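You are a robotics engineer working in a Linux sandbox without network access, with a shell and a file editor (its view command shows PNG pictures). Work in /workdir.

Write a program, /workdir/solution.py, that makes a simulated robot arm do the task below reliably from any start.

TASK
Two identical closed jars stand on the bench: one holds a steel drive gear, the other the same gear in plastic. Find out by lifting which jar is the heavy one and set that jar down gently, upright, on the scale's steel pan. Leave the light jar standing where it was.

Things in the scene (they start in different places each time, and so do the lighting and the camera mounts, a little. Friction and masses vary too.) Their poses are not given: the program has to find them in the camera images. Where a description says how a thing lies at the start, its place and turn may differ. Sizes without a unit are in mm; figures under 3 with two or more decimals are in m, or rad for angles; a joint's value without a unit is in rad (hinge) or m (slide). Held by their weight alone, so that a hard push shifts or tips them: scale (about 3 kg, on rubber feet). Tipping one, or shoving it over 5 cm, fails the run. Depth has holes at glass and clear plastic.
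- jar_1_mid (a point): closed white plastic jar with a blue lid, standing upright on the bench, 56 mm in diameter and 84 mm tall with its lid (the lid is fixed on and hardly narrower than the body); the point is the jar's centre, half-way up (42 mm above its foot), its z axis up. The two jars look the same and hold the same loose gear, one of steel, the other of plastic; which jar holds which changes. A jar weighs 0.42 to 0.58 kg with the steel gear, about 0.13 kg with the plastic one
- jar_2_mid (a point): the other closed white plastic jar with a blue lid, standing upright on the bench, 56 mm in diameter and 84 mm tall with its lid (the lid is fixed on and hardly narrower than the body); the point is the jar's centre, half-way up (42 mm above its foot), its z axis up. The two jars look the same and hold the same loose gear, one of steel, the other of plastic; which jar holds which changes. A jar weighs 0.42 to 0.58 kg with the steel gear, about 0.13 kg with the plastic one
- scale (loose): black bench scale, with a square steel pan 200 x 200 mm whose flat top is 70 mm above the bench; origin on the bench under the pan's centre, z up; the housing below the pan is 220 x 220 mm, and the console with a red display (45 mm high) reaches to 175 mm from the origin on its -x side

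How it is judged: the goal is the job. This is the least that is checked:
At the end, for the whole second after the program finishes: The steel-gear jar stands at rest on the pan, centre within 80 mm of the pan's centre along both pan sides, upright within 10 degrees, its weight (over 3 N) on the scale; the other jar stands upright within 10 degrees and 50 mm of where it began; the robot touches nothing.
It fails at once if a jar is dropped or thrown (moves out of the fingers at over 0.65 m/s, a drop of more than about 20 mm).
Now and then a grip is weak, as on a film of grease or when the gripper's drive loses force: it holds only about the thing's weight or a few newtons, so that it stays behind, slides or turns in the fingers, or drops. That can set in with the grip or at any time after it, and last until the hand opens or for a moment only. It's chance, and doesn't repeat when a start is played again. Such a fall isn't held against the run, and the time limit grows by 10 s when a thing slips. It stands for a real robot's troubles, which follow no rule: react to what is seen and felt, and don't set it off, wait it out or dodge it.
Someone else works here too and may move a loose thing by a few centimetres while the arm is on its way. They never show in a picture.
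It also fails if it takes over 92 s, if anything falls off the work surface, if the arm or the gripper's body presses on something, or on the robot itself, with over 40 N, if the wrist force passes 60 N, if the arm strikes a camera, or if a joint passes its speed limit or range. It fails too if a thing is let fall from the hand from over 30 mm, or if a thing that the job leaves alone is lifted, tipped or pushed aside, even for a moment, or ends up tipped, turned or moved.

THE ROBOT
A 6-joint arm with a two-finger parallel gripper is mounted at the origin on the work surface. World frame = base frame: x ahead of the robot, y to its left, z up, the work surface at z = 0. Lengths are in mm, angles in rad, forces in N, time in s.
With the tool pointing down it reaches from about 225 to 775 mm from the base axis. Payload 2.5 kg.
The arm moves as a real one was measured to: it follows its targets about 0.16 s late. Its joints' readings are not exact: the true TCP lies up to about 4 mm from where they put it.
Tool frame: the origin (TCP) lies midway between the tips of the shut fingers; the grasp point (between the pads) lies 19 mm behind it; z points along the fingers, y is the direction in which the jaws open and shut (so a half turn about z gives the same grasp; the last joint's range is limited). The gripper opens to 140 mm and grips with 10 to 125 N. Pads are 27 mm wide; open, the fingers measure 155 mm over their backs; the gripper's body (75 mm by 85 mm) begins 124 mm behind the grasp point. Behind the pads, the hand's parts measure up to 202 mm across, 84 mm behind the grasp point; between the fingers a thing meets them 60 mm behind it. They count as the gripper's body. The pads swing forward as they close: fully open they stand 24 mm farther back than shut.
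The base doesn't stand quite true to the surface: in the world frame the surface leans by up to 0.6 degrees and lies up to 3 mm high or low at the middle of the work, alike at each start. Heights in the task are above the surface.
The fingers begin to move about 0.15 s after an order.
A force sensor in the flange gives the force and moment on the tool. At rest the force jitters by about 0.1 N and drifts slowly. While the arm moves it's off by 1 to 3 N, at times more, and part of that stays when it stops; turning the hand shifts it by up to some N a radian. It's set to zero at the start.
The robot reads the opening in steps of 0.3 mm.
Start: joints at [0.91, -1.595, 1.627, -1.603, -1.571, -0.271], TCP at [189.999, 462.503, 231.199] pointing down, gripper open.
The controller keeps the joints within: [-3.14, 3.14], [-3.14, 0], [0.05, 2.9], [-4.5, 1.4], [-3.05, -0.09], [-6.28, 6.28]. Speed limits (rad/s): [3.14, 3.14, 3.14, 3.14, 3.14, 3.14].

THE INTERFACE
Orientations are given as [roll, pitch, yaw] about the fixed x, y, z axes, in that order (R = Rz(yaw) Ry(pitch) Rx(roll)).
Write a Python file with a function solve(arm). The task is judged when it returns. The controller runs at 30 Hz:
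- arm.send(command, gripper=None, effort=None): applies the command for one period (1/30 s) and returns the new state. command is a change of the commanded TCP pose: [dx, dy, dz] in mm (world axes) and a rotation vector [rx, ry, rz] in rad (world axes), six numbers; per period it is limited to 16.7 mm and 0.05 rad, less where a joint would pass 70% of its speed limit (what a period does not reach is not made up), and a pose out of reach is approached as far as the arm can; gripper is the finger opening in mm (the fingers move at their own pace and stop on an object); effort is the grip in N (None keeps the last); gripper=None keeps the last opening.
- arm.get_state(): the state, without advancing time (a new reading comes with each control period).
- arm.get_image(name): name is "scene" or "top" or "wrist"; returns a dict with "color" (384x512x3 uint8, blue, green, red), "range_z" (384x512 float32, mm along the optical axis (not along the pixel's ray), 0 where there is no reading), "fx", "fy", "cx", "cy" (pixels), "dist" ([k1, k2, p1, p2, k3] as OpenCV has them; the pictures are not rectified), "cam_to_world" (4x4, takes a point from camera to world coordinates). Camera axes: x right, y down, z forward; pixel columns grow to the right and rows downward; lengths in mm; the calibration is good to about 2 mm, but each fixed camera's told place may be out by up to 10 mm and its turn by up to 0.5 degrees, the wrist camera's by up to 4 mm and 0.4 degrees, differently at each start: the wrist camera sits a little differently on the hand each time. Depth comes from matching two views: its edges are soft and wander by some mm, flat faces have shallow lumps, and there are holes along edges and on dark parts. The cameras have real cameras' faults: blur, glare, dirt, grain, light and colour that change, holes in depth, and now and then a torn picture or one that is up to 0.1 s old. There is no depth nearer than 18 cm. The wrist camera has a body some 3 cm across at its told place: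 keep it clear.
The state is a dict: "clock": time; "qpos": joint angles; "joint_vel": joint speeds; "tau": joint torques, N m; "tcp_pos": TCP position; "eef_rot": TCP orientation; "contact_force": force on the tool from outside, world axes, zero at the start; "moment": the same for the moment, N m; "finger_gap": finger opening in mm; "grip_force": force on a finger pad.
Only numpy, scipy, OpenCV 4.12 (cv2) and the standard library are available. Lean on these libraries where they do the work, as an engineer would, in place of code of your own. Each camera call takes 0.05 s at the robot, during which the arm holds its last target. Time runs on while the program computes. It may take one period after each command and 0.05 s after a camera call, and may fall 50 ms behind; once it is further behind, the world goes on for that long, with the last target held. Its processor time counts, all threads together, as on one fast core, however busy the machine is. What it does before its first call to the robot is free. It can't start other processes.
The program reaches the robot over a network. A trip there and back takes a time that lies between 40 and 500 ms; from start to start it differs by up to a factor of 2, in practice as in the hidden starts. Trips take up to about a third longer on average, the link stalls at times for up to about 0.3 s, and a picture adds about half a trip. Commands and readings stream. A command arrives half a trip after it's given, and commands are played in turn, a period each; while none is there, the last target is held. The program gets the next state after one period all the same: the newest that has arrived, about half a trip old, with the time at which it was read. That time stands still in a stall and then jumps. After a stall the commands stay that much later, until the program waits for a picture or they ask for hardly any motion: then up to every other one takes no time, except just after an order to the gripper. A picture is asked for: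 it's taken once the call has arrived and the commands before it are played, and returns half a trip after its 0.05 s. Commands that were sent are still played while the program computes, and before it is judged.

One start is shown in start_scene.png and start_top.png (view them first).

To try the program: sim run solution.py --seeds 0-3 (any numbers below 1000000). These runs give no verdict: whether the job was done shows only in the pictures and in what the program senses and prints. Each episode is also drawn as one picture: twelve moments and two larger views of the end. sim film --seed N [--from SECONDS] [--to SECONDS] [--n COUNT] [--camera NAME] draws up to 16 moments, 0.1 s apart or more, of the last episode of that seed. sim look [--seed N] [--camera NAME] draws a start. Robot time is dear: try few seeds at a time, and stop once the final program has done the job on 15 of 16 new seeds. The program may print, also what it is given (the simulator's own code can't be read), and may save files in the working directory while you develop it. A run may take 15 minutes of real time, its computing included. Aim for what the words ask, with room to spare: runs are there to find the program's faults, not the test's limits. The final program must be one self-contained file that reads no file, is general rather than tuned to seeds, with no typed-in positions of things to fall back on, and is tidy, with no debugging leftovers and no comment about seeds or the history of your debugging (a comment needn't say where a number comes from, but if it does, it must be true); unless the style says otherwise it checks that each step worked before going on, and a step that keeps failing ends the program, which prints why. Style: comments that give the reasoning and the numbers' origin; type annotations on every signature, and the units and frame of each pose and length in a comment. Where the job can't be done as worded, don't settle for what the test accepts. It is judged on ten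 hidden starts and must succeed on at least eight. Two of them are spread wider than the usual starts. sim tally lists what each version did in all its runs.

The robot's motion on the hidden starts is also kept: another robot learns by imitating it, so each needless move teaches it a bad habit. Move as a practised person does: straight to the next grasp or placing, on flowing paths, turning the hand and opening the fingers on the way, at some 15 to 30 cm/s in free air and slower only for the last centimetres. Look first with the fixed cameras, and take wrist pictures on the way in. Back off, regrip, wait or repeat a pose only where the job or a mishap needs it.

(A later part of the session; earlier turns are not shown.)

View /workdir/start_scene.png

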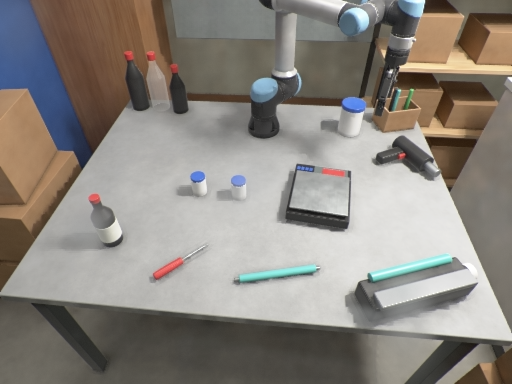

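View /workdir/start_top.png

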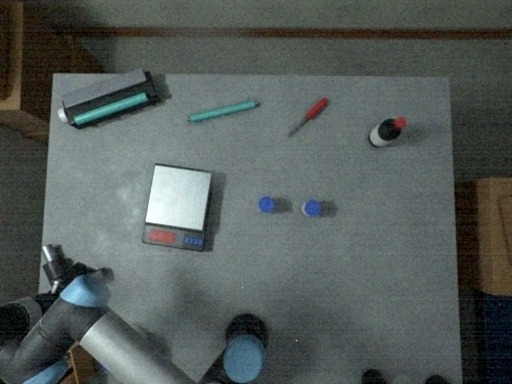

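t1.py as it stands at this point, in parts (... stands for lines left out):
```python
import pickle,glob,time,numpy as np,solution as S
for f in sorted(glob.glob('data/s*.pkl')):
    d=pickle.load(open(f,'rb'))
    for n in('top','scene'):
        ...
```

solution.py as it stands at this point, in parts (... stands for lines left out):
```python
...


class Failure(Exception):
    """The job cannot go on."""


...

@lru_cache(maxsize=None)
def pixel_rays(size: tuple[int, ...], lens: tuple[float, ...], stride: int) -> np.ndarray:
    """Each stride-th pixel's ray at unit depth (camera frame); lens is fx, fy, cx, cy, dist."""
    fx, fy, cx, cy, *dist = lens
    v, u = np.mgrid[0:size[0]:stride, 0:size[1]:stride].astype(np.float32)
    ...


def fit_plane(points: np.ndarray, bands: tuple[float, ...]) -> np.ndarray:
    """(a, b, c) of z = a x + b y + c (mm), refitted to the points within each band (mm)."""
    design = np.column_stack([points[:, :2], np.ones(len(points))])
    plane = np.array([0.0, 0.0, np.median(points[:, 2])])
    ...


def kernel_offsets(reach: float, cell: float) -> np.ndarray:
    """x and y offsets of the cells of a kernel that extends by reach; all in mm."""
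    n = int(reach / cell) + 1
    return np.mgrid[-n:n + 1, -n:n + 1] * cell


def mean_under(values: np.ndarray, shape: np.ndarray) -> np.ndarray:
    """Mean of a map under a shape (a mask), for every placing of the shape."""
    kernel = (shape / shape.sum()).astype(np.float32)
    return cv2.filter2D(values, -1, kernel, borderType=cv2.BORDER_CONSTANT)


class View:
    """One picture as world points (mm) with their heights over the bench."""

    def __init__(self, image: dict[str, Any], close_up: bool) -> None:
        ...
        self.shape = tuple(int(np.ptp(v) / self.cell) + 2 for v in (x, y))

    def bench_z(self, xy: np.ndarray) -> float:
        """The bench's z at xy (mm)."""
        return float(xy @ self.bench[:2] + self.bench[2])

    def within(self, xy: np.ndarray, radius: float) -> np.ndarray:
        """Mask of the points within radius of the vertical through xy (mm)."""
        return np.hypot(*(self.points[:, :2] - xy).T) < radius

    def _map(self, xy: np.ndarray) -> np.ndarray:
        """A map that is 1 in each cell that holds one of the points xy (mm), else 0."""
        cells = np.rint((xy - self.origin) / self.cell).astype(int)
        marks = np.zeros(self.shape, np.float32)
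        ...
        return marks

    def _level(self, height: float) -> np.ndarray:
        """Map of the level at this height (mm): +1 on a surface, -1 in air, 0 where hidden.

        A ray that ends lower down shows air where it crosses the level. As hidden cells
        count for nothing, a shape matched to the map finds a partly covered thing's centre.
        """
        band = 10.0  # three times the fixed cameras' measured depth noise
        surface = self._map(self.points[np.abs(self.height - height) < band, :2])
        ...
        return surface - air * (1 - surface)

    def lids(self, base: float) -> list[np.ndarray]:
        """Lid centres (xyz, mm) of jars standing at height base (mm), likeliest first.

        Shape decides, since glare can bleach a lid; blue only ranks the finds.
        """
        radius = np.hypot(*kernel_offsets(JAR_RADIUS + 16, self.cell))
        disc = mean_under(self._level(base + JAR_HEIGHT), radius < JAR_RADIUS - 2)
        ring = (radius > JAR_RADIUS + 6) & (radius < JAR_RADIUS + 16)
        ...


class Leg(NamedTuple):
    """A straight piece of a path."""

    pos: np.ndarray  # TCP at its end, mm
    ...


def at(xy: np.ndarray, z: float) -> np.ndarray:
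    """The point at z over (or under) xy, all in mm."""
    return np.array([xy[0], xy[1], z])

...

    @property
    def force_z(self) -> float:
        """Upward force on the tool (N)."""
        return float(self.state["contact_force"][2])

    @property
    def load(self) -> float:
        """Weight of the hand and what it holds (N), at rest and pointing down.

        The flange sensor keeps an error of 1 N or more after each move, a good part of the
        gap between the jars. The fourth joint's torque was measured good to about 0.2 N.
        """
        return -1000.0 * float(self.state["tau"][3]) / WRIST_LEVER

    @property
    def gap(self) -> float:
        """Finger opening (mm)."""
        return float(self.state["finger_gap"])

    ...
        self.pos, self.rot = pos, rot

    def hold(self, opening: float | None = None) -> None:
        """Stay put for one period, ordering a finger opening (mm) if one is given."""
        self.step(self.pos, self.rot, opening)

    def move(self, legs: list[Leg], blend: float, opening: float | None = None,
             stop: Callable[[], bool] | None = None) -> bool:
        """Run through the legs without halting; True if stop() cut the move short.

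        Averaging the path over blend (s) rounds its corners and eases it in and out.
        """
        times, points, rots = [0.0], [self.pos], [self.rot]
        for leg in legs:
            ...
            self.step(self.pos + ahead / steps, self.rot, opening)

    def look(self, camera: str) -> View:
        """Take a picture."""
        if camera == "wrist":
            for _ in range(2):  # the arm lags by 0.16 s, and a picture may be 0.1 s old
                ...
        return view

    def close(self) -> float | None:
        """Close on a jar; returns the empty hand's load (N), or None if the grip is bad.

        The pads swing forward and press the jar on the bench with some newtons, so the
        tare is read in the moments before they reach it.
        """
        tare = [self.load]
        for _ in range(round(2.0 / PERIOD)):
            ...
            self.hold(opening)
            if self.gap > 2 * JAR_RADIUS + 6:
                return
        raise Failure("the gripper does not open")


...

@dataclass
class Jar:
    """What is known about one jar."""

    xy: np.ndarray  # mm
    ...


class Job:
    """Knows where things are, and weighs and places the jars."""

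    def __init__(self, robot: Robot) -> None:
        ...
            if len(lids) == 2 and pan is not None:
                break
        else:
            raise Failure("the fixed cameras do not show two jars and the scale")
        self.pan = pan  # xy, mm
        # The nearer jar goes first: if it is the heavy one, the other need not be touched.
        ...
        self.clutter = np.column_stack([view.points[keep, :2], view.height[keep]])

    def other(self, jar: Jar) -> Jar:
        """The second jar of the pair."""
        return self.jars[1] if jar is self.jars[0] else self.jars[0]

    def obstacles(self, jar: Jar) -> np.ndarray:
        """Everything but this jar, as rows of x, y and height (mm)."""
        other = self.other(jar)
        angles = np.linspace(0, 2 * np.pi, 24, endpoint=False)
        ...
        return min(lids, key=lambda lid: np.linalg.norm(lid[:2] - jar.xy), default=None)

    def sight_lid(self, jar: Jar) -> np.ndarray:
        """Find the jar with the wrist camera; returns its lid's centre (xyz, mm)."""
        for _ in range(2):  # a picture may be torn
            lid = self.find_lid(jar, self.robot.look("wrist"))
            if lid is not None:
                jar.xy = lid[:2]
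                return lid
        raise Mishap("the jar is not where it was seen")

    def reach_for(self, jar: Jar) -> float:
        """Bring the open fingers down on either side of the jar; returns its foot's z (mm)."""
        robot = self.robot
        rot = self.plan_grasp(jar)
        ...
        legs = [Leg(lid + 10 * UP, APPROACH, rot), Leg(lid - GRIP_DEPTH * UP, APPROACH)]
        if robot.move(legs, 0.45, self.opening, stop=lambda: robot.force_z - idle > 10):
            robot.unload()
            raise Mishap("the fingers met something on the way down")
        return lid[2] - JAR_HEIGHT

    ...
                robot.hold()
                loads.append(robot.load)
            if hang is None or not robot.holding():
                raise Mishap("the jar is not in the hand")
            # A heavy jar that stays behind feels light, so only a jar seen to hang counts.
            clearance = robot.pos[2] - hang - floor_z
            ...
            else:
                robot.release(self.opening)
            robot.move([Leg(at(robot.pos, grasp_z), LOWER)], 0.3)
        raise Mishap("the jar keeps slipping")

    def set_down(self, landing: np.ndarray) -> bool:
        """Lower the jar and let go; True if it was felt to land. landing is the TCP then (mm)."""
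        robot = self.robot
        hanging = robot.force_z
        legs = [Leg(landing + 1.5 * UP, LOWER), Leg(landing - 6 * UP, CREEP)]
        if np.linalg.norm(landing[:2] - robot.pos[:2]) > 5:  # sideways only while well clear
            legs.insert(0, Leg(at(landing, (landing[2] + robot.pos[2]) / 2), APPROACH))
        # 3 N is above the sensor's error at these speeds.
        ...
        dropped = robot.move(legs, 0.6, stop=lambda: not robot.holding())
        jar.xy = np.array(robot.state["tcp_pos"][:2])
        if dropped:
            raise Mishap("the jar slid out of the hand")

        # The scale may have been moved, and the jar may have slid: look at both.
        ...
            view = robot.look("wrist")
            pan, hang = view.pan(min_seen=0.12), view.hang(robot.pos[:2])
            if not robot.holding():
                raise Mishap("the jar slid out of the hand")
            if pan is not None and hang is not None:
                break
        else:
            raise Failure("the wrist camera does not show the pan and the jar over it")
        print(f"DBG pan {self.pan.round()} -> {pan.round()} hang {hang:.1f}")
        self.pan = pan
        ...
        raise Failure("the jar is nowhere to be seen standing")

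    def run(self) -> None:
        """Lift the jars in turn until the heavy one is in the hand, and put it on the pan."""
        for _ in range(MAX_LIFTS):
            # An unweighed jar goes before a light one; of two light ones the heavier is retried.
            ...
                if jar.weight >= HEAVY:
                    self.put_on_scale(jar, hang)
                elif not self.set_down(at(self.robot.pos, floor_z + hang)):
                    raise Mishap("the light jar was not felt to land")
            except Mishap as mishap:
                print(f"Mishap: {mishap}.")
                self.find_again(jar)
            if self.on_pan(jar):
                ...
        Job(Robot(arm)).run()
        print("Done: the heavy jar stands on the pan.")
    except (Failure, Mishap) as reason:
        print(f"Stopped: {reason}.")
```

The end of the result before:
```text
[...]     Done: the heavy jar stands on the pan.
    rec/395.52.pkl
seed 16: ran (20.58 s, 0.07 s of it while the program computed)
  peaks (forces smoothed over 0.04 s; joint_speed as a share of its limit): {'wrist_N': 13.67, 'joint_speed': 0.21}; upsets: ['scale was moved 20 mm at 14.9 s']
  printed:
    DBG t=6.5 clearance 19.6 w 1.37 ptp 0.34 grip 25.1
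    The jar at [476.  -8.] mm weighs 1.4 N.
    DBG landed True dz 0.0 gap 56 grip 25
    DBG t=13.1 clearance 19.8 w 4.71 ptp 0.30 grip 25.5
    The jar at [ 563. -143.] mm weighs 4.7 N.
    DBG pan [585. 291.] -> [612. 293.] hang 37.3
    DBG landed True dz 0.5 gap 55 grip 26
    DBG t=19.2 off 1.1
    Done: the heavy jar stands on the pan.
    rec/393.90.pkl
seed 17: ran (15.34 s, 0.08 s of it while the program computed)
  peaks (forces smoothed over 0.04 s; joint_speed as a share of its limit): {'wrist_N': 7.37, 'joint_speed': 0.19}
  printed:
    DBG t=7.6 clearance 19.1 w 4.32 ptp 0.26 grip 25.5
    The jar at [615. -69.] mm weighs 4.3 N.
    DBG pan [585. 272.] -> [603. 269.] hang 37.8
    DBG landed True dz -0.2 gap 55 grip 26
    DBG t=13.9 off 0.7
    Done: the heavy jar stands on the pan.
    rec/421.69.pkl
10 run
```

```bash
cd /workdir; cat > f3.py <<'E'
import pickle,glob,numpy as np,cv2,solution as S
rows=[];tiles=[]
for f in sorted(glob.glob('rec/*.pkl')):
    log,ims=pickle.load(open(f,'rb'));prev=None;out=[]
    for n,im,s in ims:
        v=S.View(im,n=='wrist');z=s['tcp_pos'][2]
        if n=='wrist':
            tiles.append(cv2.resize(im['color'],(170,128),interpolation=cv2.INTER_AREA))
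        if n=='wrist' and s['finger_gap']>80 and z<130:
            l=min(v.lids(0),key=lambda l:np.linalg.norm(l[:2]-s['tcp_pos'][:2]))
            out.append(('hover',(l[:2]-s['tcp_pos'][:2]).round(0)) if z>80 else ('d',(l-prev).round(1)));prev=l
    print(f,*[f"{a}{b}" for a,b in out], 'yaw',sorted({round(s['eef_rot'][2],1) for n,i,s in ims}))
    T=np.array([s['clock'] for c,g,s in log]);P=np.array([s['tcp_pos'] for c,g,s in log]);F=np.array([s['contact_force'][2] for c,g,s in log])
    V=np.linalg.norm(P[3:]-P[:-3],axis=1)/np.maximum(T[3:]-T[:-3],1e-3)
    im=np.full((160,1400,3),255,np.uint8)
    for t,y,c in((T[3:],V/2,(0,0,255)),(T,P[:,2]/2,(255,0,0)),(T,F*4+40,(0,150,0))):
        cv2.polylines(im,[np.c_[t*60,155-y].astype(np.int32)],False,c)
    rows.append(im)
cv2.imwrite('pics/prof.png',np.vstack(rows[:6]))
while len(tiles)%11: tiles.append(tiles[0]*0)
cv2.imwrite('pics/tiles.png',np.vstack([np.hstack(tiles[i:i+11]) for i in range(0,len(tiles),11)]))
E
python3 f3.py
```

View /workdir/pics/prof.png

View /workdir/pics/tiles.png

```text
rec/390.67.pkl hover[13. -5.] d[-0.2  0.3 -0.2] yaw [np.float64(1.2)]
rec/393.90.pkl hover[5. 4.] d[ 0.8 -0.6  0.3] hover[3. 1.] d[-0.4  0.2  0.3] yaw [np.float64(1.2)]
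rec/395.52.pkl hover[-0. -7.] d[-0.6  0.3 -0.4] yaw [np.float64(1.2)]
rec/398.82.pkl hover[-6. -4.] d[ 0.4 -1.2 -0.3] yaw [np.float64(1.2)]
rec/403.45.pkl hover[ 0. -2.] d[ 0.7 -1.3 -0.1] hover[ 2. -7.] d[ 1.  -0.7 -0.2] yaw [np.float64(1.2), np.float64(1.9)]
rec/416.51.pkl hover[  5. -13.] d[ 0.7 -0.3 -0. ] yaw [np.float64(1.2)]
rec/417.81.pkl hover[1. 4.] d[ 0.6 -0.7 -0. ] hover[-0.  3.] d[-0.1 -0.1  0.1] yaw [np.float64(1.2), np.float64(2.6)]
rec/420.13.pkl hover[ -3. -10.] d[ 0.  -0.  -0.1] hover[-4. -9.] d[-0.5  0.1  0. ] yaw [np.float64(0.5), np.float64(1.2)]
rec/421.69.pkl hover[ 12. -11.] d[ 0.4  0.1 -0.2] yaw [np.float64(1.2)]
rec/423.01.pkl hover[ 2. -8.] d[ 0.8 -0.5 -0.4] hover[-1. -3.] d[ 0.5 -0.2 -0.4] yaw [np.float64(1.0), np.float64(1.2)]
```

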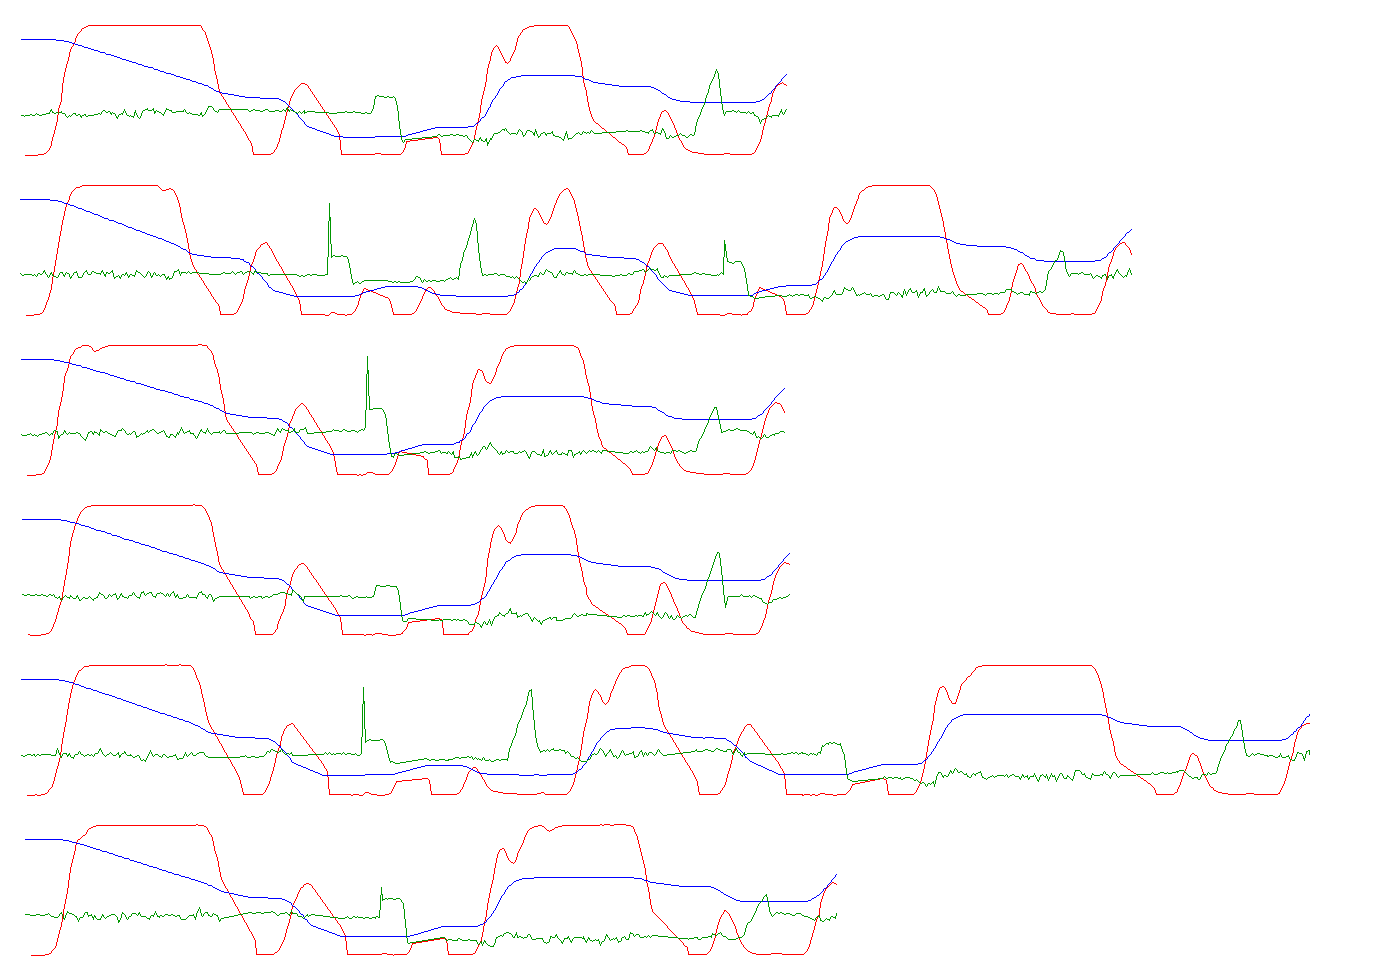

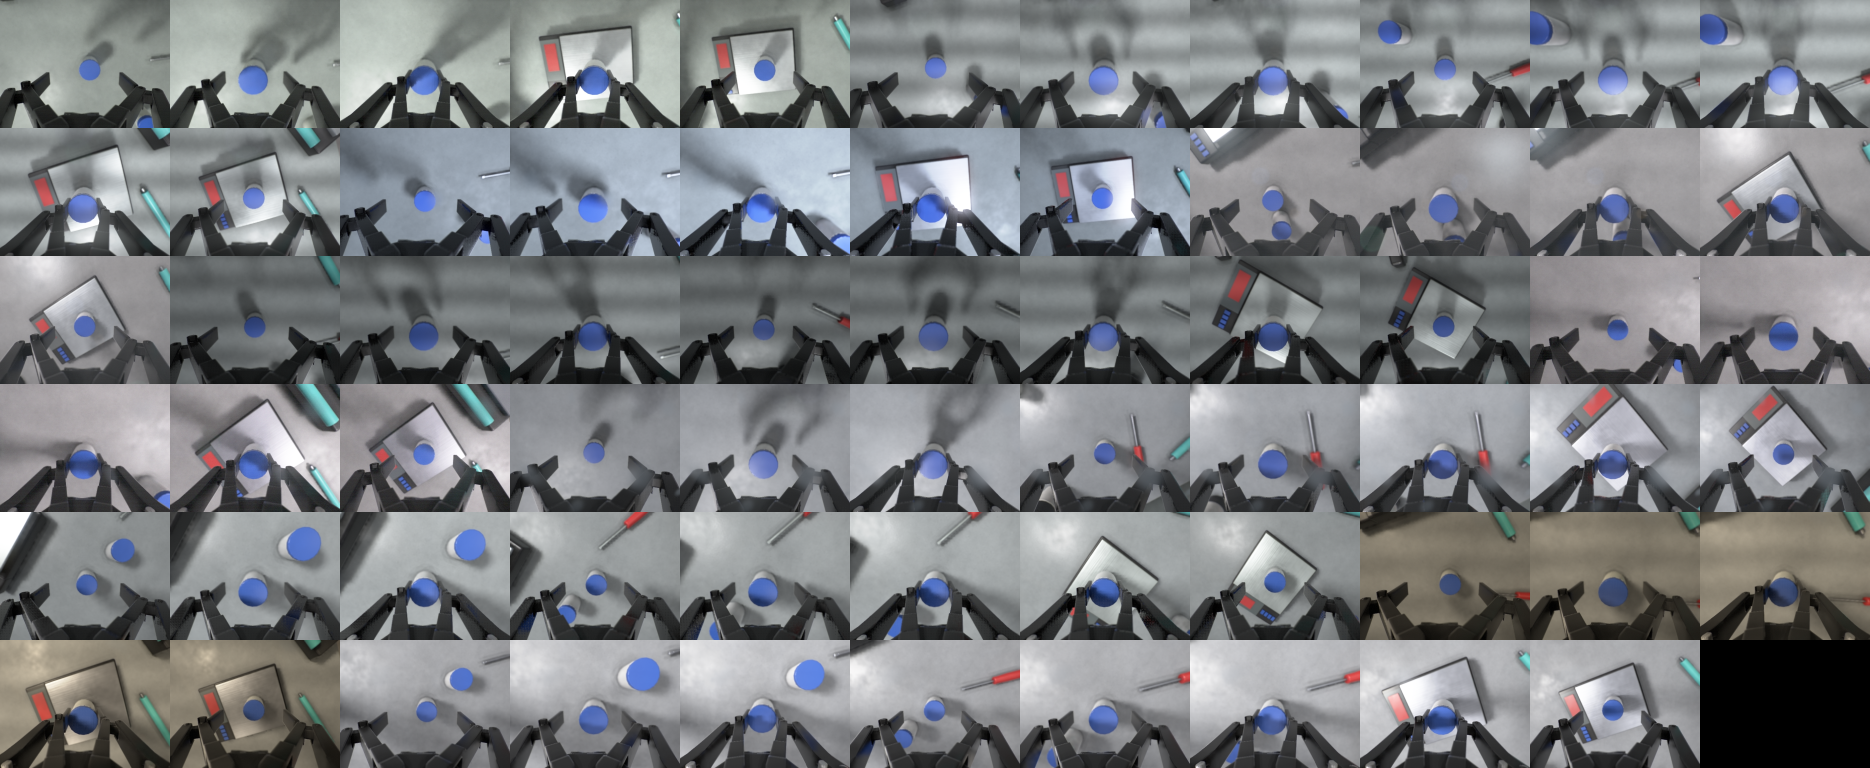

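```bash
cd /workdir; cat > solution.py <<'E'
"""Weigh two look-alike jars by lifting them, and set the heavy one on the scale.

Units are mm, rad, N and s. Positions and rotations are in the world (base) frame
unless a comment says otherwise. A "height" is measured from the bench as fitted in
the same picture, which cancels most of a camera's error; a "z" is a world coordinate.
"""
from __future__ import annotations

from dataclasses import dataclass
from functools import lru_cache
from typing import Any, Callable, NamedTuple

import cv2
import numpy as np
from scipy.ndimage import convolve1d
from scipy.spatial.transform import Rotation, Slerp

# From the task's description.
JAR_RADIUS = 28.0  # mm
JAR_HEIGHT = 84.0  # mm
PAN_SIDE = 200.0  # mm
PAN_HEIGHT = 70.0  # mm
REACH = 775.0  # mm from the base axis
PERIOD = 1 / 30  # s

# Found on this robot, with the tool pointing down.
CAMERA_RISE = 224.7  # mm from the TCP up to the wrist camera's told place
WRIST_LEVER = 100.0  # mm: the fourth joint's torque per weight in the hand

HEAVY = 2.7  # N: half-way between the light jar (1.3 N) and the lightest heavy one (4.1 N)
EFFORT = 25.0  # N of grip: ample for the heaviest jar (5.7 N), and kind to plastic
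FIRM = 0.7 * EFFORT  # N: a pad force below this means that the drive has weakened
WIDE, NARROW = 120.0, 90.0  # mm of finger opening: usual, and in a tight spot
# TCP below the lid's top (mm): about the deepest grip that leaves the lid beyond the wrist
# camera's 180 mm blind range, so that a slip can be measured.
GRIP_DEPTH = 47.0
WEIGH_LIFT = 20.0  # mm: plainly off the bench, and little harm if the jar slides out
HOVER = 30.0  # mm between TCP and lid, or foot and pan, for the picture on the way in
HEADROOM = 40.0  # mm over things passed: about as far as a jar can slide and still be held
PAN_TOLERANCE = 65.0  # mm from the pan's centre; the task allows 80

TRAVEL, APPROACH, LOWER = 260.0, 150.0, 80.0  # mm/s
# Contact is stiff (measured: about 10 N/mm) and is acted on about 0.4 s late, so a
# landing at this speed (mm/s) presses with some 10 N.
CREEP = 2.5
TURN_RATE = 1.0  # rad/s, of the 1.5 rad/s that the controller accepts
TRIES = 3  # per step
MAX_ROUNDS = 5  # of reaching for a jar; two are enough when nothing goes wrong

UP = np.array([0.0, 0.0, 1.0])

cv2.setNumThreads(1)  # all threads' time is charged, so more of them gain nothing


class Mishap(Exception):
    """A step went wrong with no jar aloft; finding the jar afresh may mend it."""


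class Failure(Exception):
    """The job cannot go on."""


def at(xy: np.ndarray, z: float) -> np.ndarray:
    """The point at z over (or under) xy, all in mm."""
    return np.array([xy[0], xy[1], z])


def apart(a: np.ndarray, b: np.ndarray) -> float:
    """Horizontal distance between two points (mm)."""
    return float(np.hypot(a[0] - b[0], a[1] - b[1]))


# ------------------------------------------------------------------------- seeing


@lru_cache(maxsize=None)
def pixel_rays(size: tuple[int, ...], lens: tuple[float, ...], stride: int) -> np.ndarray:
    """Each stride-th pixel's ray at unit depth (camera frame); lens is fx, fy, cx, cy, dist."""
    fx, fy, cx, cy, *dist = lens
    v, u = np.mgrid[0:size[0]:stride, 0:size[1]:stride].astype(np.float32)
    matrix = np.array([[fx, 0, cx], [0, fy, cy], [0, 0, 1]])
    xy = cv2.undistortPoints(np.dstack([u, v]).reshape(-1, 1, 2), matrix, np.array(dist))
    return np.column_stack([xy[:, 0], np.ones(len(xy), np.float32)])


def fit_plane(points: np.ndarray, bands: tuple[float, ...]) -> np.ndarray:
    """(a, b, c) of z = a x + b y + c (mm), refitted to the points within each band (mm)."""
    design = np.column_stack([points[:, :2], np.ones(len(points))])
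    plane = np.array([0.0, 0.0, np.median(points[:, 2])])
    for band in bands:
        keep = np.abs(design @ plane - points[:, 2]) < band
        plane = np.linalg.lstsq(design[keep], points[keep, 2], rcond=None)[0]
    return plane


def kernel_offsets(reach: float, cell: float) -> np.ndarray:
    """x and y offsets of the cells of a kernel that extends by reach; all in mm."""
    n = int(reach / cell) + 1
    return np.mgrid[-n:n + 1, -n:n + 1] * cell


def mean_under(values: np.ndarray, shape: np.ndarray) -> np.ndarray:
    """Mean of a map under a shape (a mask), for every placing of the shape."""
    kernel = (shape / shape.sum()).astype(np.float32)
    return cv2.filter2D(values, -1, kernel, borderType=cv2.BORDER_CONSTANT)


class View:
    """One picture as world points (mm) with their heights over the bench."""

    def __init__(self, image: dict[str, Any], close_up: bool) -> None:
        """Raises ValueError if the picture does not show the bench."""
        # A wrist pixel spans about 1 mm, a fixed camera's 3 to 5 mm; cell is in mm.
        stride, self.cell = (2, 2.5) if close_up else (1, 5.0)
        lens = (image["fx"], image["fy"], image["cx"], image["cy"], *image["dist"])
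        rays = pixel_rays(image["range_z"].shape, lens, stride)
        depth = image["range_z"][::stride, ::stride].ravel()
        colour = image["color"][::stride, ::stride].reshape(-1, 3)
        pose = np.asarray(image["cam_to_world"])
        self.eye = pose[:3, 3]  # the camera's place
        points = cv2.transform((rays * depth[:, None])[None], pose[:3])[0]
        # Keep what is in or near reach; leave out the floor and most of the raised arm.
        keep = ((depth > 0) & (np.hypot(points[:, 0], points[:, 1]) < REACH + 0.75 * PAN_SIDE)
                & (points[:, 2] > -40) & (points[:, 2] < 260))
        self.points = points[keep]
        self.blue = colour[keep, 0] > 1.3 * colour[keep, 2] + 10
        x, y, z = self.points.T
        low = self.points[z < 35]
        if len(low) < 1000:
            raise ValueError("no bench in the picture")
        self.bench = fit_plane(low[::11], (15.0, 10.0, 7.0))
        self.height = z - (self.bench[0] * x + self.bench[1] * y + self.bench[2])
        # The extent of the maps, which show the bench from above.
        self.origin = np.array([x.min(), y.min()], dtype=float)  # xy of cell (0, 0)
        self.shape = tuple(int(np.ptp(v) / self.cell) + 2 for v in (x, y))

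    def bench_z(self, xy: np.ndarray) -> float:
        """The bench's z at xy (mm)."""
        return float(xy @ self.bench[:2] + self.bench[2])

    def within(self, xy: np.ndarray, radius: float) -> np.ndarray:
        """Mask of the points within radius of the vertical through xy (mm)."""
        return np.hypot(*(self.points[:, :2] - xy).T) < radius

    def _map(self, xy: np.ndarray) -> np.ndarray:
        """A map that is 1 in each cell that holds one of the points xy (mm), else 0."""
        cells = np.rint((xy - self.origin) / self.cell).astype(int)
        marks = np.zeros(self.shape, np.float32)
        marks[tuple(cells[((cells >= 0) & (cells < self.shape)).all(axis=1)].T)] = 1.0
        return marks

    def _level(self, height: float) -> np.ndarray:
        """Map of the level at this height (mm): +1 on a surface, -1 in air, 0 where hidden.

        A ray that ends lower down shows air where it crosses the level. As hidden cells
        count for nothing, a shape matched to the map finds a partly covered thing's centre.
        """
        band = 10.0  # mm: three times the fixed cameras' measured depth noise
        surface = self._map(self.points[np.abs(self.height - height) < band, :2])
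        lower = self.height <= height - band
        eye_height = self.eye[2] - self.bench_z(self.eye[:2])
        share = (eye_height - height) / (eye_height - self.height[lower, None])
        air = self._map(self.eye[:2] + share * (self.points[lower, :2] - self.eye[:2]))
        return surface - air * (1 - surface)

    def lids(self, base: float) -> list[np.ndarray]:
        """Lid centres (xyz, mm) of jars standing at height base (mm), likeliest first.

        A lid is a free-standing disc at the right height. Glare can bleach it, so a good
        shape is enough, while a poor or partly hidden one must be blue as well.
        """
        radius = np.hypot(*kernel_offsets(JAR_RADIUS + 16, self.cell))
        ring = (radius > JAR_RADIUS + 6) & (radius < JAR_RADIUS + 16)
        tall = self._map(self.points[self.height > base + JAR_HEIGHT - 24, :2])
        score = (mean_under(self._level(base + JAR_HEIGHT), radius < JAR_RADIUS - 2)
                 - mean_under(tall, ring))
        count, labels = cv2.connectedComponents((score > 0.2).astype(np.uint8))
        found = []
        for label in range(1, count):
            local = np.where(labels == label, score, 0.0)
            xy = self.origin + self.cell * np.argwhere(local > local.max() - 0.05).mean(axis=0)
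            top = self.within(xy, JAR_RADIUS - 6) & (np.abs(self.height - base - JAR_HEIGHT) < 12)
            merit = local.max() + self.blue[top].mean() if top.any() else 0.0
            if merit > 0.55:
                found.append((merit, at(xy, np.median(self.points[top, 2]))))
        return [lid for _, lid in sorted(found, key=lambda item: -item[0])]

    def pan(self, min_seen: float) -> np.ndarray | None:
        """The centre of the pan's top (xyz, mm), if the share min_seen of it shows."""
        cell = 2 * self.cell  # fine enough for so large a thing, and much quicker
        level = cv2.pyrDown(self._level(PAN_HEIGHT))
        dx, dy = kernel_offsets(0.85 * PAN_SIDE, cell)
        best, xy = 0.0, None
        for turn in np.radians(np.arange(0, 90, 7.5)):
            c, s = np.cos(turn), np.sin(turn)
            distance = np.maximum(np.abs(c * dx + s * dy), np.abs(c * dy - s * dx))
            inside = mean_under(level, distance < PAN_SIDE / 2)
            border = mean_under(level, np.abs(distance - PAN_SIDE / 2 - 10) < 10)
            # The 20 mm border has 0.44 of the square's area: each cell then weighs the same.
            score = np.where(inside > min_seen, inside - 0.44 * border, 0.0)
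            if score.max() > best:
                best = score.max()
                xy = self.origin + cell * np.argwhere(score >= 0.99 * best).mean(axis=0)
        if xy is None:
            return None
        top = self.within(xy, 0.7 * PAN_SIDE) & (np.abs(self.height - PAN_HEIGHT) < 10)
        return at(xy, self.bench_z(xy) + np.median(self.height[top]))

    def hang(self, tcp_xy: np.ndarray) -> float | None:
        """How far below the TCP (mm) the jar between the fingers reaches, if its lid shows."""
        tcp_z = self.eye[2] - CAMERA_RISE  # as it was when the picture was taken
        lid = self.points[self.within(tcp_xy, JAR_RADIUS - 8) & (self.points[:, 2] > tcp_z)]
        if len(lid) < 60:
            return None
        plane = fit_plane(lid, (8.0, 3.0, 2.0))
        tilt = np.arctan(np.hypot(*plane[:2]))  # a jar that has turned lands on its rim
        top = tcp_xy @ plane[:2] + plane[2]
        return float(tcp_z - top + JAR_HEIGHT * np.cos(tilt) + JAR_RADIUS * np.sin(tilt))


# ------------------------------------------------------------------------- moving


class Leg(NamedTuple):
    """A straight piece of a path."""

    pos: np.ndarray  # TCP at its end, mm
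    speed: float  # mm/s
    rot: Rotation | None = None  # tool orientation at its end; None keeps it


class Robot:
    """The arm, with a record of what was last commanded."""

    def __init__(self, arm: Any) -> None:
        self.arm = arm
        self.state = arm.get_state()
        self.pos = np.array(self.state["tcp_pos"], dtype=float)  # commanded TCP, mm
        self.rot = Rotation.from_euler("xyz", self.state["eef_rot"])  # commanded orientation
        self.ordered: float | None = None  # commanded finger opening, mm

    @property
    def force_z(self) -> float:
        """Upward force on the tool (N)."""
        return float(self.state["contact_force"][2])

    @property
    def load(self) -> float:
        """Weight of the hand and what it holds (N), at rest and pointing down.

        The flange sensor can keep an error of over 1 N after a move, a good part of the gap
        between the jars. Weights from the fourth joint's torque were found much steadier.
        """
        return -1000.0 * float(self.state["tau"][3]) / WRIST_LEVER

    @property
    def gap(self) -> float:
        """Finger opening (mm)."""
        return float(self.state["finger_gap"])

    @property
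    def holding(self) -> bool:
        """Whether fingers ordered shut are still kept apart by a jar."""
        return self.gap > 2 * JAR_RADIUS - 8

    @property
    def firm(self) -> bool:
        """Whether the pads press about as hard as ordered."""
        return self.state["grip_force"] > FIRM

    def step(self, pos: np.ndarray, rot: Rotation, opening: float | None = None) -> None:
        """Command a TCP pose, and a finger opening (mm) if one is given, for one period."""
        change = np.concatenate([pos - self.pos, (rot * self.rot.inv()).as_rotvec()])
        if opening is None or opening == self.ordered:
            self.state = self.arm.send(change)
        else:
            self.state = self.arm.send(change, opening, EFFORT)
            self.ordered = opening
        self.pos, self.rot = pos, rot

    def hold(self, opening: float | None = None) -> None:
        """Stay put for one period, ordering a finger opening (mm) if one is given."""
        self.step(self.pos, self.rot, opening)

    def move(self, legs: list[Leg], blend: float, opening: float | None = None,
             stop: Callable[[], bool] | None = None) -> bool:
        """Run through the legs without halting; True if stop() cut the move short.

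        Averaging the path over blend (s) rounds its corners and eases it in and out.
        """
        times, points, rots = [0.0], [self.pos], [self.rot]
        for leg in legs:
            rot = rots[-1] if leg.rot is None else leg.rot
            turn = (rot * rots[-1].inv()).magnitude()
            length = np.linalg.norm(leg.pos - points[-1])
            times.append(times[-1] + max(length / leg.speed, turn / TURN_RATE, 1e-3))
            points.append(leg.pos)
            rots.append(rot)
        window = np.hanning(2 * round(blend / PERIOD / 2) + 1)
        lead = len(window) // 2 - 1  # periods by which averaging lengthens each end
        clock = np.arange(1 - lead, np.ceil(times[-1] / PERIOD) + lead + 1) * PERIOD
        knots = np.column_stack([points, times])  # the time column paces the turning
        path = np.column_stack([np.interp(clock, times, column) for column in knots.T])
        path = convolve1d(path, window / window.sum(), axis=0, mode="nearest")
        turns = Slerp(times, Rotation.concatenate(rots))(np.clip(path[:, 3], 0.0, times[-1]))
        for i, pos in enumerate(path[:, :3]):
            self.step(pos, turns[i], opening)
            if stop is not None and stop():
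                return True
        return False

    def unload(self, opening: float | None = None) -> None:
        """After a touch, take back the descent that was commanded but is not yet made."""
        rise = max(self.state["tcp_pos"][2] - self.pos[2], 0.0)
        steps = int(rise / 15) + 1  # the controller takes 16.7 mm a period at most
        for _ in range(steps):
            self.step(self.pos + rise / steps * UP, self.rot, opening)

    def look(self, camera: str) -> View:
        """Take a picture."""
        if camera == "wrist":
            for _ in range(2):  # the arm lags by 0.16 s, and a picture may be 0.1 s old
                self.hold()
        for _ in range(TRIES):
            image = self.arm.get_image(camera)
            self.state = self.arm.get_state()
            try:
                return View(image, close_up=camera == "wrist")
            except ValueError:
                continue
        raise Failure(f"the {camera} camera does not show the bench")

    def close(self) -> float | None:
        """Close on a jar; returns the empty hand's load (N), or None if the grip is bad.

        The pads swing forward and press the jar on the bench with some newtons, so the
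        tare is read in the last moments before they reach it.
        """
        loads = [self.load]
        last_free = self.state["clock"]
        for _ in range(round(2.0 / PERIOD)):
            self.hold(0.0)
            if self.gap > 2 * JAR_RADIUS + 15:
                loads.append(self.load)
                last_free = self.state["clock"]
            elif not self.holding or self.state["clock"] - last_free > 0.3:
                break  # a sound grip builds up in 0.1 s
            elif self.firm and self.gap < 2 * JAR_RADIUS + 4:
                return float(np.median(loads[-3:]))
        return None

    def release(self, opening: float) -> None:
        """Open to opening (mm), and return as soon as the pads have left the jar."""
        for _ in range(round(2.0 / PERIOD)):
            self.hold(opening)
            if self.gap > 2 * JAR_RADIUS + 6:
                return
        raise Failure("the gripper does not open")


# ------------------------------------------------------------------------- the job


@dataclass
class Jar:
    """What is known about one jar."""

    xy: np.ndarray  # mm
    base: float = 0.0  # height of what it stands on, mm
    weight: float | None = None  # N, once it has been lifted


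class Job:
    """Knows where things are, and weighs and places the jars."""

    def __init__(self, robot: Robot) -> None:
        """Survey the bench from above, or from the front if something is hidden there."""
        self.robot = robot
        self.opening = WIDE  # mm, as chosen for the present grasp
        for camera in ("top", "scene") * TRIES:
            view = robot.look(camera)
            lids, pan = view.lids(0.0)[:2], view.pan(min_seen=0.4)
            if len(lids) == 2 and pan is not None:
                break
        else:
            raise Failure("the fixed cameras do not show two jars and the scale")
        self.pan = pan  # centre of its top, mm
        # The nearer jar goes first: if it is the heavy one, the other need not be touched.
        self.jars = sorted((Jar(lid[:2]) for lid in lids), key=lambda jar: apart(jar.xy, robot.pos))
        # All else that stands up from the bench, as rows of x, y and height (mm).
        keep = (view.height > 20) & ~view.within(robot.pos[:2], 130.0)  # not the hand itself
        for jar in self.jars:
            keep &= ~view.within(jar.xy, JAR_RADIUS + 17)  # soft depth edges included
        self.clutter = np.column_stack([view.points[keep, :2], view.height[keep]])

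    def other(self, jar: Jar) -> Jar:
        """The second jar of the pair."""
        return self.jars[1] if jar is self.jars[0] else self.jars[0]

    def obstacles(self, jar: Jar) -> np.ndarray:
        """Everything but this jar, as rows of x, y and height (mm)."""
        other = self.other(jar)
        angles = np.linspace(0, 2 * np.pi, 24, endpoint=False)
        rim = JAR_RADIUS * np.column_stack([np.cos(angles), np.sin(angles), np.zeros(24)])
        return np.vstack([self.clutter, at(other.xy, other.base + JAR_HEIGHT) + rim])

    def tallest(self, jar: Jar, goal: np.ndarray, margin: float) -> float:
        """Greatest obstacle height within margin of the line from the hand to goal; all mm."""
        points = self.obstacles(jar)
        start = self.robot.pos[:2]
        line = goal[:2] - start
        along = np.clip((points[:, :2] - start) @ line / max(line @ line, 1.0), 0.0, 1.0)
        near = np.hypot(*(points[:, :2] - start - along[:, None] * line).T) < margin
        return float(points[near, 2].max(initial=0.0))

    def plan_grasp(self, jar: Jar) -> Rotation:
        """Set the finger opening and return the tool's orientation: room first, little turning."""
        # Obstacles relative to the TCP at the grasp (world axes, mm).
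        points = self.obstacles(jar) - at(jar.xy, jar.base + JAR_HEIGHT - GRIP_DEPTH)
        x, y, rise = points[(np.hypot(points[:, 0], points[:, 1]) < 190) & (points[:, 2] > -10)].T
        yaw = self.robot.rot.as_euler("xyz")[2]
        for opening in (WIDE, NARROW):
            # The hand's half sizes along tool x and y, by height over the TCP (mm): pads,
            # linkage, body and (along x) the camera.
            half_x = np.interp(rise, [50, 100, 140, 190], [14, 20, 43, 85])
            half_y = np.interp(rise, [50, 100], [opening / 2 + 8, 101])
            options = []
            for turn in np.radians(np.arange(-90, 91, 10)):
                c, s = np.cos(yaw + turn), np.sin(yaw + turn)
                beyond = np.abs([c * x + s * y, c * y - s * x]) - [half_x, half_y]
                # 50 mm of room allows for camera error and a moved neighbour; more is no use.
                room = np.hypot(*np.maximum(beyond, 0.0)).min(initial=50.0)
                options.append((room - 8 * abs(turn), room, turn))  # a radian costs 8 mm
            _, room, turn = max(options)
            if room > 20:
                break
        self.opening = opening
        return Rotation.from_euler("xyz", [np.pi, 0.0, yaw + turn])

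    def sight_lid(self, jar: Jar) -> np.ndarray:
        """Find the jar with the wrist camera; returns its lid's centre (xyz, mm)."""
        for _ in range(2):  # a picture may be torn
            # It may have been moved by some cm, but the other jar's lid is not to be taken.
            lids = [lid for lid in self.robot.look("wrist").lids(jar.base)
                    if apart(lid, jar.xy) < 90 and apart(lid, self.other(jar).xy) > 1.2 * JAR_RADIUS]
            if lids:
                lid = min(lids, key=lambda lid: apart(lid, jar.xy))
                jar.xy = lid[:2]
                return lid
        raise Mishap("the jar is not where it was seen")

    def reach_for(self, jar: Jar) -> float:
        """Bring the open fingers down on either side of the jar; returns its foot's z (mm)."""
        robot = self.robot
        rot = self.plan_grasp(jar)
        hover = at(jar.xy, jar.base + JAR_HEIGHT + HOVER)
        # The open fingers reach 78 mm to either side.
        cruise = max(hover[2] + 20, self.tallest(jar, jar.xy, 90.0) + HEADROOM)
        legs = [Leg(at(robot.pos, cruise), TRAVEL)] if robot.pos[2] < cruise else []
        legs += [Leg(at(jar.xy, cruise), TRAVEL, rot), Leg(hover, APPROACH)]
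        robot.move(legs, blend=0.6)

        lid = self.sight_lid(jar)
        if apart(lid, hover) > 25:  # more than the fixed cameras err: it was moved
            rot = self.plan_grasp(jar)
        idle = robot.force_z
        legs = [Leg(lid + 10 * UP, APPROACH, rot), Leg(lid - GRIP_DEPTH * UP, APPROACH)]
        if robot.move(legs, blend=0.45, opening=self.opening,
                      stop=lambda: robot.force_z - idle > 10):
            robot.unload()
            raise Mishap("the fingers met something on the way down")
        return lid[2] - JAR_HEIGHT

    def weigh(self, jar: Jar, floor_z: float) -> float | None:
        """Grip, lift and weigh the jar that stands at floor_z (mm).

        Returns how far its foot hangs below the TCP (mm), or None if the grip was no good;
        the jar then stands between the opened fingers.
        """
        robot = self.robot
        tare = robot.close()
        if tare is None:
            robot.release(self.opening)
            return None
        robot.move([Leg(robot.pos + WEIGH_LIFT * UP, LOWER)], blend=0.3)
        hang = robot.look("wrist").hang(robot.pos[:2])
        loads = [robot.load]
        for _ in range(3):
            robot.hold()
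            loads.append(robot.load)
        if not robot.holding:
            raise Mishap("the jar is not in the hand")
        if hang is None:
            self.set_down(robot.pos - WEIGH_LIFT * UP)
            return None

        # A heavy jar that stays behind feels light, so only a jar seen to hang is weighed.
        clearance = robot.pos[2] - hang - floor_z
        weight = float(np.median(loads)) - tare
        hangs = clearance > 6 and weight > 0.5 and np.ptp(loads) < 1.0
        # The light jar is only put back, but the heavy one needs a grip fit for carrying.
        secure = clearance > WEIGH_LIFT - 6 and robot.firm
        if hangs and (secure or weight < HEAVY):
            jar.weight = weight
            print(f"The jar at ({jar.xy[0]:.0f}, {jar.xy[1]:.0f}) mm weighs {weight:.1f} N.")
            return hang
        if clearance > 3 and weight > 0.5:
            self.set_down(at(robot.pos, floor_z + hang))
        else:
            robot.release(self.opening)
        return None

    def lift(self, jar: Jar, floor_z: float) -> float:
        """Weigh the jar at floor_z, regripping if need be; returns its hang (both mm)."""
        for attempt in range(TRIES):
            if attempt > 0:
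                print("The grip did not hold: gripping again.")
                lid = self.sight_lid(jar)
                if apart(lid, self.robot.pos) > 15:  # too far to slide across between the pads
                    raise Mishap("the jar has shifted out from between the fingers")
                self.robot.move([Leg(lid - GRIP_DEPTH * UP, LOWER)], blend=0.3)
            hang = self.weigh(jar, floor_z)
            if hang is not None:
                return hang
        raise Mishap("the jar keeps slipping")

    def set_down(self, landing: np.ndarray) -> bool:
        """Lower the jar and let go; True if it was felt to land.

        landing is the TCP (mm) at which the foot should touch; the wrist camera was found
        to tell this within about 1 mm, so only that much is left to creep.
        """
        robot = self.robot
        hanging = robot.force_z
        legs = [Leg(landing + 1.3 * UP, LOWER), Leg(landing - 4 * UP, CREEP)]
        if apart(landing, robot.pos) > 5:  # sideways only while well clear
            legs.insert(0, Leg(at(landing, (landing[2] + robot.pos[2]) / 2), APPROACH))
        # 3 N is above the sensor's error at these speeds.
        landed = robot.move(legs, blend=0.4,
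                            stop=lambda: robot.force_z - hanging > 3 or not robot.holding)
        robot.unload(self.opening)
        robot.release(self.opening)
        return landed

    def spot_on_pan(self) -> np.ndarray:
        """Where to stand the jar (xy, mm): the pan's centre, or as near as is in easy reach."""
        return self.pan[:2] * min(1.0, (REACH - 10) / np.hypot(*self.pan[:2]))

    def put_on_scale(self, jar: Jar, hang: float) -> None:
        """Carry the jar, whose foot hangs so far (mm) below the TCP, and stand it on the pan."""
        robot = self.robot
        spot = self.spot_on_pan()
        # The closed hand is hardly wider than the jar; 60 mm allows for camera error too.
        cruise = hang + max(PAN_HEIGHT, self.tallest(jar, spot, 60.0)) + HEADROOM
        legs = [Leg(at(robot.pos, cruise), TRAVEL), Leg(at(spot, cruise), TRAVEL),
                Leg(at(spot, hang + PAN_HEIGHT + HOVER), LOWER)]
        robot.move(legs, blend=0.6, stop=lambda: not robot.holding)
        jar.xy = np.array(robot.state["tcp_pos"][:2])

        # The scale may have been moved, and the jar may have slid: look at both.
        for _ in range(TRIES + 1):
            if not robot.holding:
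                raise Mishap("the jar slid out of the hand")
            view = robot.look("wrist")
            pan, seen_hang = view.pan(min_seen=0.12), view.hang(robot.pos[:2])
            if robot.holding and pan is not None and seen_hang is not None:
                break
        else:
            raise Failure("the wrist camera does not show the pan and the jar over it")
        self.pan = pan
        landing_z = pan[2] + seen_hang
        # A jar that has slid down to the pan already is not dragged across it.
        clear = robot.pos[2] - landing_z > 10
        jar.xy, jar.base = self.spot_on_pan() if clear else robot.pos[:2], PAN_HEIGHT
        self.set_down(at(jar.xy, landing_z))

        robot.move([Leg(at(robot.pos, pan[2] + JAR_HEIGHT + HOVER), APPROACH)], blend=0.45)
        self.sight_lid(jar)  # shows that it stands upright, and where

    def find_again(self, jar: Jar) -> None:
        """After a mishap, raise the open hand clear of all jars and find this one."""
        robot = self.robot
        robot.release(self.opening)
        clear_z = max(robot.pos[2], PAN_HEIGHT + JAR_HEIGHT + HOVER)
        robot.move([Leg(at(robot.pos, clear_z), APPROACH)], blend=0.45)
        for camera in ("scene", "top", "wrist") * 2:
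            view = robot.look(camera)
            found = [Jar(lid[:2]) for lid in view.lids(0.0)]
            found += [Jar(lid[:2], PAN_HEIGHT) for lid in view.lids(PAN_HEIGHT)
                      if apart(lid, self.pan) < 0.8 * PAN_SIDE]
            found = [seen for seen in found if apart(seen.xy, self.other(jar).xy) > 1.5 * JAR_RADIUS]
            if found:
                seen = min(found, key=lambda seen: apart(seen.xy, jar.xy))
                jar.xy, jar.base = seen.xy, seen.base
                pan = view.pan(min_seen=0.3)  # from the same picture, so that errors cancel
                if pan is not None:
                    self.pan = pan
                return
        raise Failure("the jar is nowhere to be seen standing upright")

    def run(self) -> None:
        """Lift the jars in turn until the heavy one is in the hand, and put it on the pan."""
        for _ in range(MAX_ROUNDS):
            # An unweighed jar goes before a light one; of two light ones the heavier is retried.
            jar = max(self.jars, key=lambda jar: HEAVY if jar.weight is None else jar.weight)
            try:
                floor_z = self.reach_for(jar)
                hang = self.lift(jar, floor_z)
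                if jar.weight >= HEAVY:
                    self.put_on_scale(jar, hang)
                elif not self.set_down(at(self.robot.pos, floor_z + hang)):
                    raise Mishap("the light jar was not felt to land")
            except Mishap as mishap:
                print(f"Mishap: {mishap}.")
                self.find_again(jar)
            off_centre = apart(jar.xy, self.pan)
            if jar.base == PAN_HEIGHT and off_centre < PAN_TOLERANCE:
                print(f"Done: the heavy jar stands on the pan, {off_centre:.0f} mm off centre.")
                return
        raise Failure(f"the heavy jar is not on the pan after {MAX_ROUNDS} rounds")


def solve(arm: Any) -> None:
    """Do the job, or print why it could not be done."""
    try:
        Job(Robot(arm)).run()
    except Failure as reason:
        print(f"Stopped: {reason}.")
E
cat > t2.py <<'E'
import pickle,glob,numpy as np,solution as S
src=open('solution.py').read().replace("            if merit > 0.55:","            DBG.append((round(float(local.max()),2),round(float(merit-local.max()),2),tuple(xy.round().astype(int).tolist())))\n            if merit > 0.55:")
import types,sys;M=types.ModuleType('m');sys.modules['m']=M;M.DBG=[];exec(src,M.__dict__)
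P=[(n,pickle.load(open(f,'rb'))[n]) for f in sorted(glob.glob('data/s*.pkl')) for n in('top','scene')]+[('top',pickle.load(open(f,'rb'))[1][0][1]) for f in glob.glob('rec/*.pkl')]
for n,im in P:
    M.DBG.clear();v=M.View(im,False);v.lids(0);print(n,M.DBG,v.pan(.4).round())
E
python3 t2.py
```

```text
top [(0.63, 1.0, (594, -228)), (0.47, 1.0, (595, 57)), (0.28, 1.0, (818, 430)), (0.29, 1.0, (837, 387))] [512. 252.  72.]
scene [(0.23, 0.0, (-98, 599)), (0.63, 1.0, (584, 60)), (0.74, 1.0, (589, -230)), (0.32, 0.24, (814, 433))] [504. 255.  82.]
top [(0.88, 1.0, (486, 12)), (0.64, 1.0, (611, -198)), (0.28, 1.0, (800, 467)), (0.38, 1.0, (823, 399))] [426. 352.  61.]
scene [(0.2, 0.0, (-123, -429)), (0.47, 1.0, (497, -2)), (0.66, 1.0, (625, -212)), (0.23, 0.67, (825, 416)), (0.26, 0.66, (835, 388))] [437. 336.  59.]
top [(0.73, 1.0, (572, -231)), (0.73, 1.0, (569, -141)), (0.38, 1.0, (829, 387))] [497. 309.  55.]
scene [(0.21, 0.0, (-140, -441)), (0.6, 0.06, (573, -143)), (0.54, 1.0, (577, -234)), (0.22, 1.0, (800, 463)), (0.23, 0.86, (825, 389))] [490. 309.  74.]
top [(0.6, 1.0, (360, -252)), (0.49, 1.0, (555, -95)), (0.41, 0.81, (836, 376))] [393. 266.  70.]
scene [(0.59, 0.99, (363, -246)), (0.55, 1.0, (559, -90)), (0.42, 0.8, (836, 385))] [391. 270.  61.]
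top [(0.85, 1.0, (485, -258)), (0.54, 1.0, (603, 34)), (0.22, 1.0, (835, 407))] [600. 227.  76.]
scene [(0.34, 0.99, (474, -256)), (0.55, 1.0, (596, 38)), (0.36, 0.57, (817, 423))] [583. 230.  60.]
top [(0.67, 1.0, (466, -288)), (0.53, 1.0, (473, -146)), (0.25, 1.0, (802, 464)), (0.31, 1.0, (832, 397))] [521. 397.  57.]
scene [(0.54, 0.99, (476, -292)), (0.45, 1.0, (483, -147)), (0.2, 0.37, (811, 444)), (0.22, 0.68, (826, 417)), (0.21, 0.64, (833, 387))] [521. 392.  70.]
top [(0.81, 1.0, (511, -338)), (0.47, 1.0, (559, 34)), (0.41, 1.0, (823, 389))] [516. 252.  66.]
scene [(0.44, 0.97, (526, -338)), (0.4, 0.0, (572, 30)), (0.23, 1.0, (822, 428))] [524. 255.  69.]
top [(0.61, 1.0, (589, -11)), (0.78, 1.0, (619, -358)), (0.4, 1.0, (813, 425))] [474. 177.  63.]
scene [(0.22, 0.0, (-65, 651)), (0.85, 1.0, (580, -3)), (0.7, 1.0, (608, -350)), (0.33, 0.98, (809, 437))] [460. 190.  63.]
top [(0.75, 1.0, (385, -330)), (0.65, 1.0, (688, -198)), (0.22, 1.0, (819, 434)), (0.32, 1.0, (833, 385))] [487. 294.  67.]
top [(0.57, 1.0, (493, -172)), (0.8, 1.0, (618, -329)), (0.34, 1.0, (824, 406))] [480. 266.  67.]
top [(0.33, 1.0, (480, -187)), (0.26, 1.0, (600, -167)), (0.25, 1.0, (798, 473)), (0.38, 1.0, (828, 386))] [479. 218.  74.]
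top [(0.63, 1.0, (503, -290)), (0.61, 1.0, (603, -58)), (0.54, 1.0, (807, 419))] [585. 270.  63.]
top [(0.57, 1.0, (490, -137)), (0.46, 1.0, (607, -174)), (0.26, 1.0, (837, 392))] [520. 193.  71.]
top [(0.73, 1.0, (470, -10)), (0.76, 1.0, (560, -145)), (0.37, 1.0, (811, 422))] [585. 290.  67.]
top [(0.42, 1.0, (554, -29)), (0.31, 1.0, (563, -280)), (0.24, 1.0, (823, 421)), (0.23, 0.97, (836, 393))] [416. 375.  68.]
top [(0.54, 1.0, (468, -210)), (0.48, 1.0, (477, -124)), (0.2, 1.0, (833, 418))] [483. 173.  66.]
top [(0.67, 1.0, (434, -153)), (0.47, 1.0, (527, -371)), (0.41, 0.91, (817, 404))] [469. 177.  62.]
top [(0.44, 1.0, (399, -164)), (0.73, 1.0, (531, -319)), (0.4, 1.0, (829, 394))] [611. 371.  63.]
```

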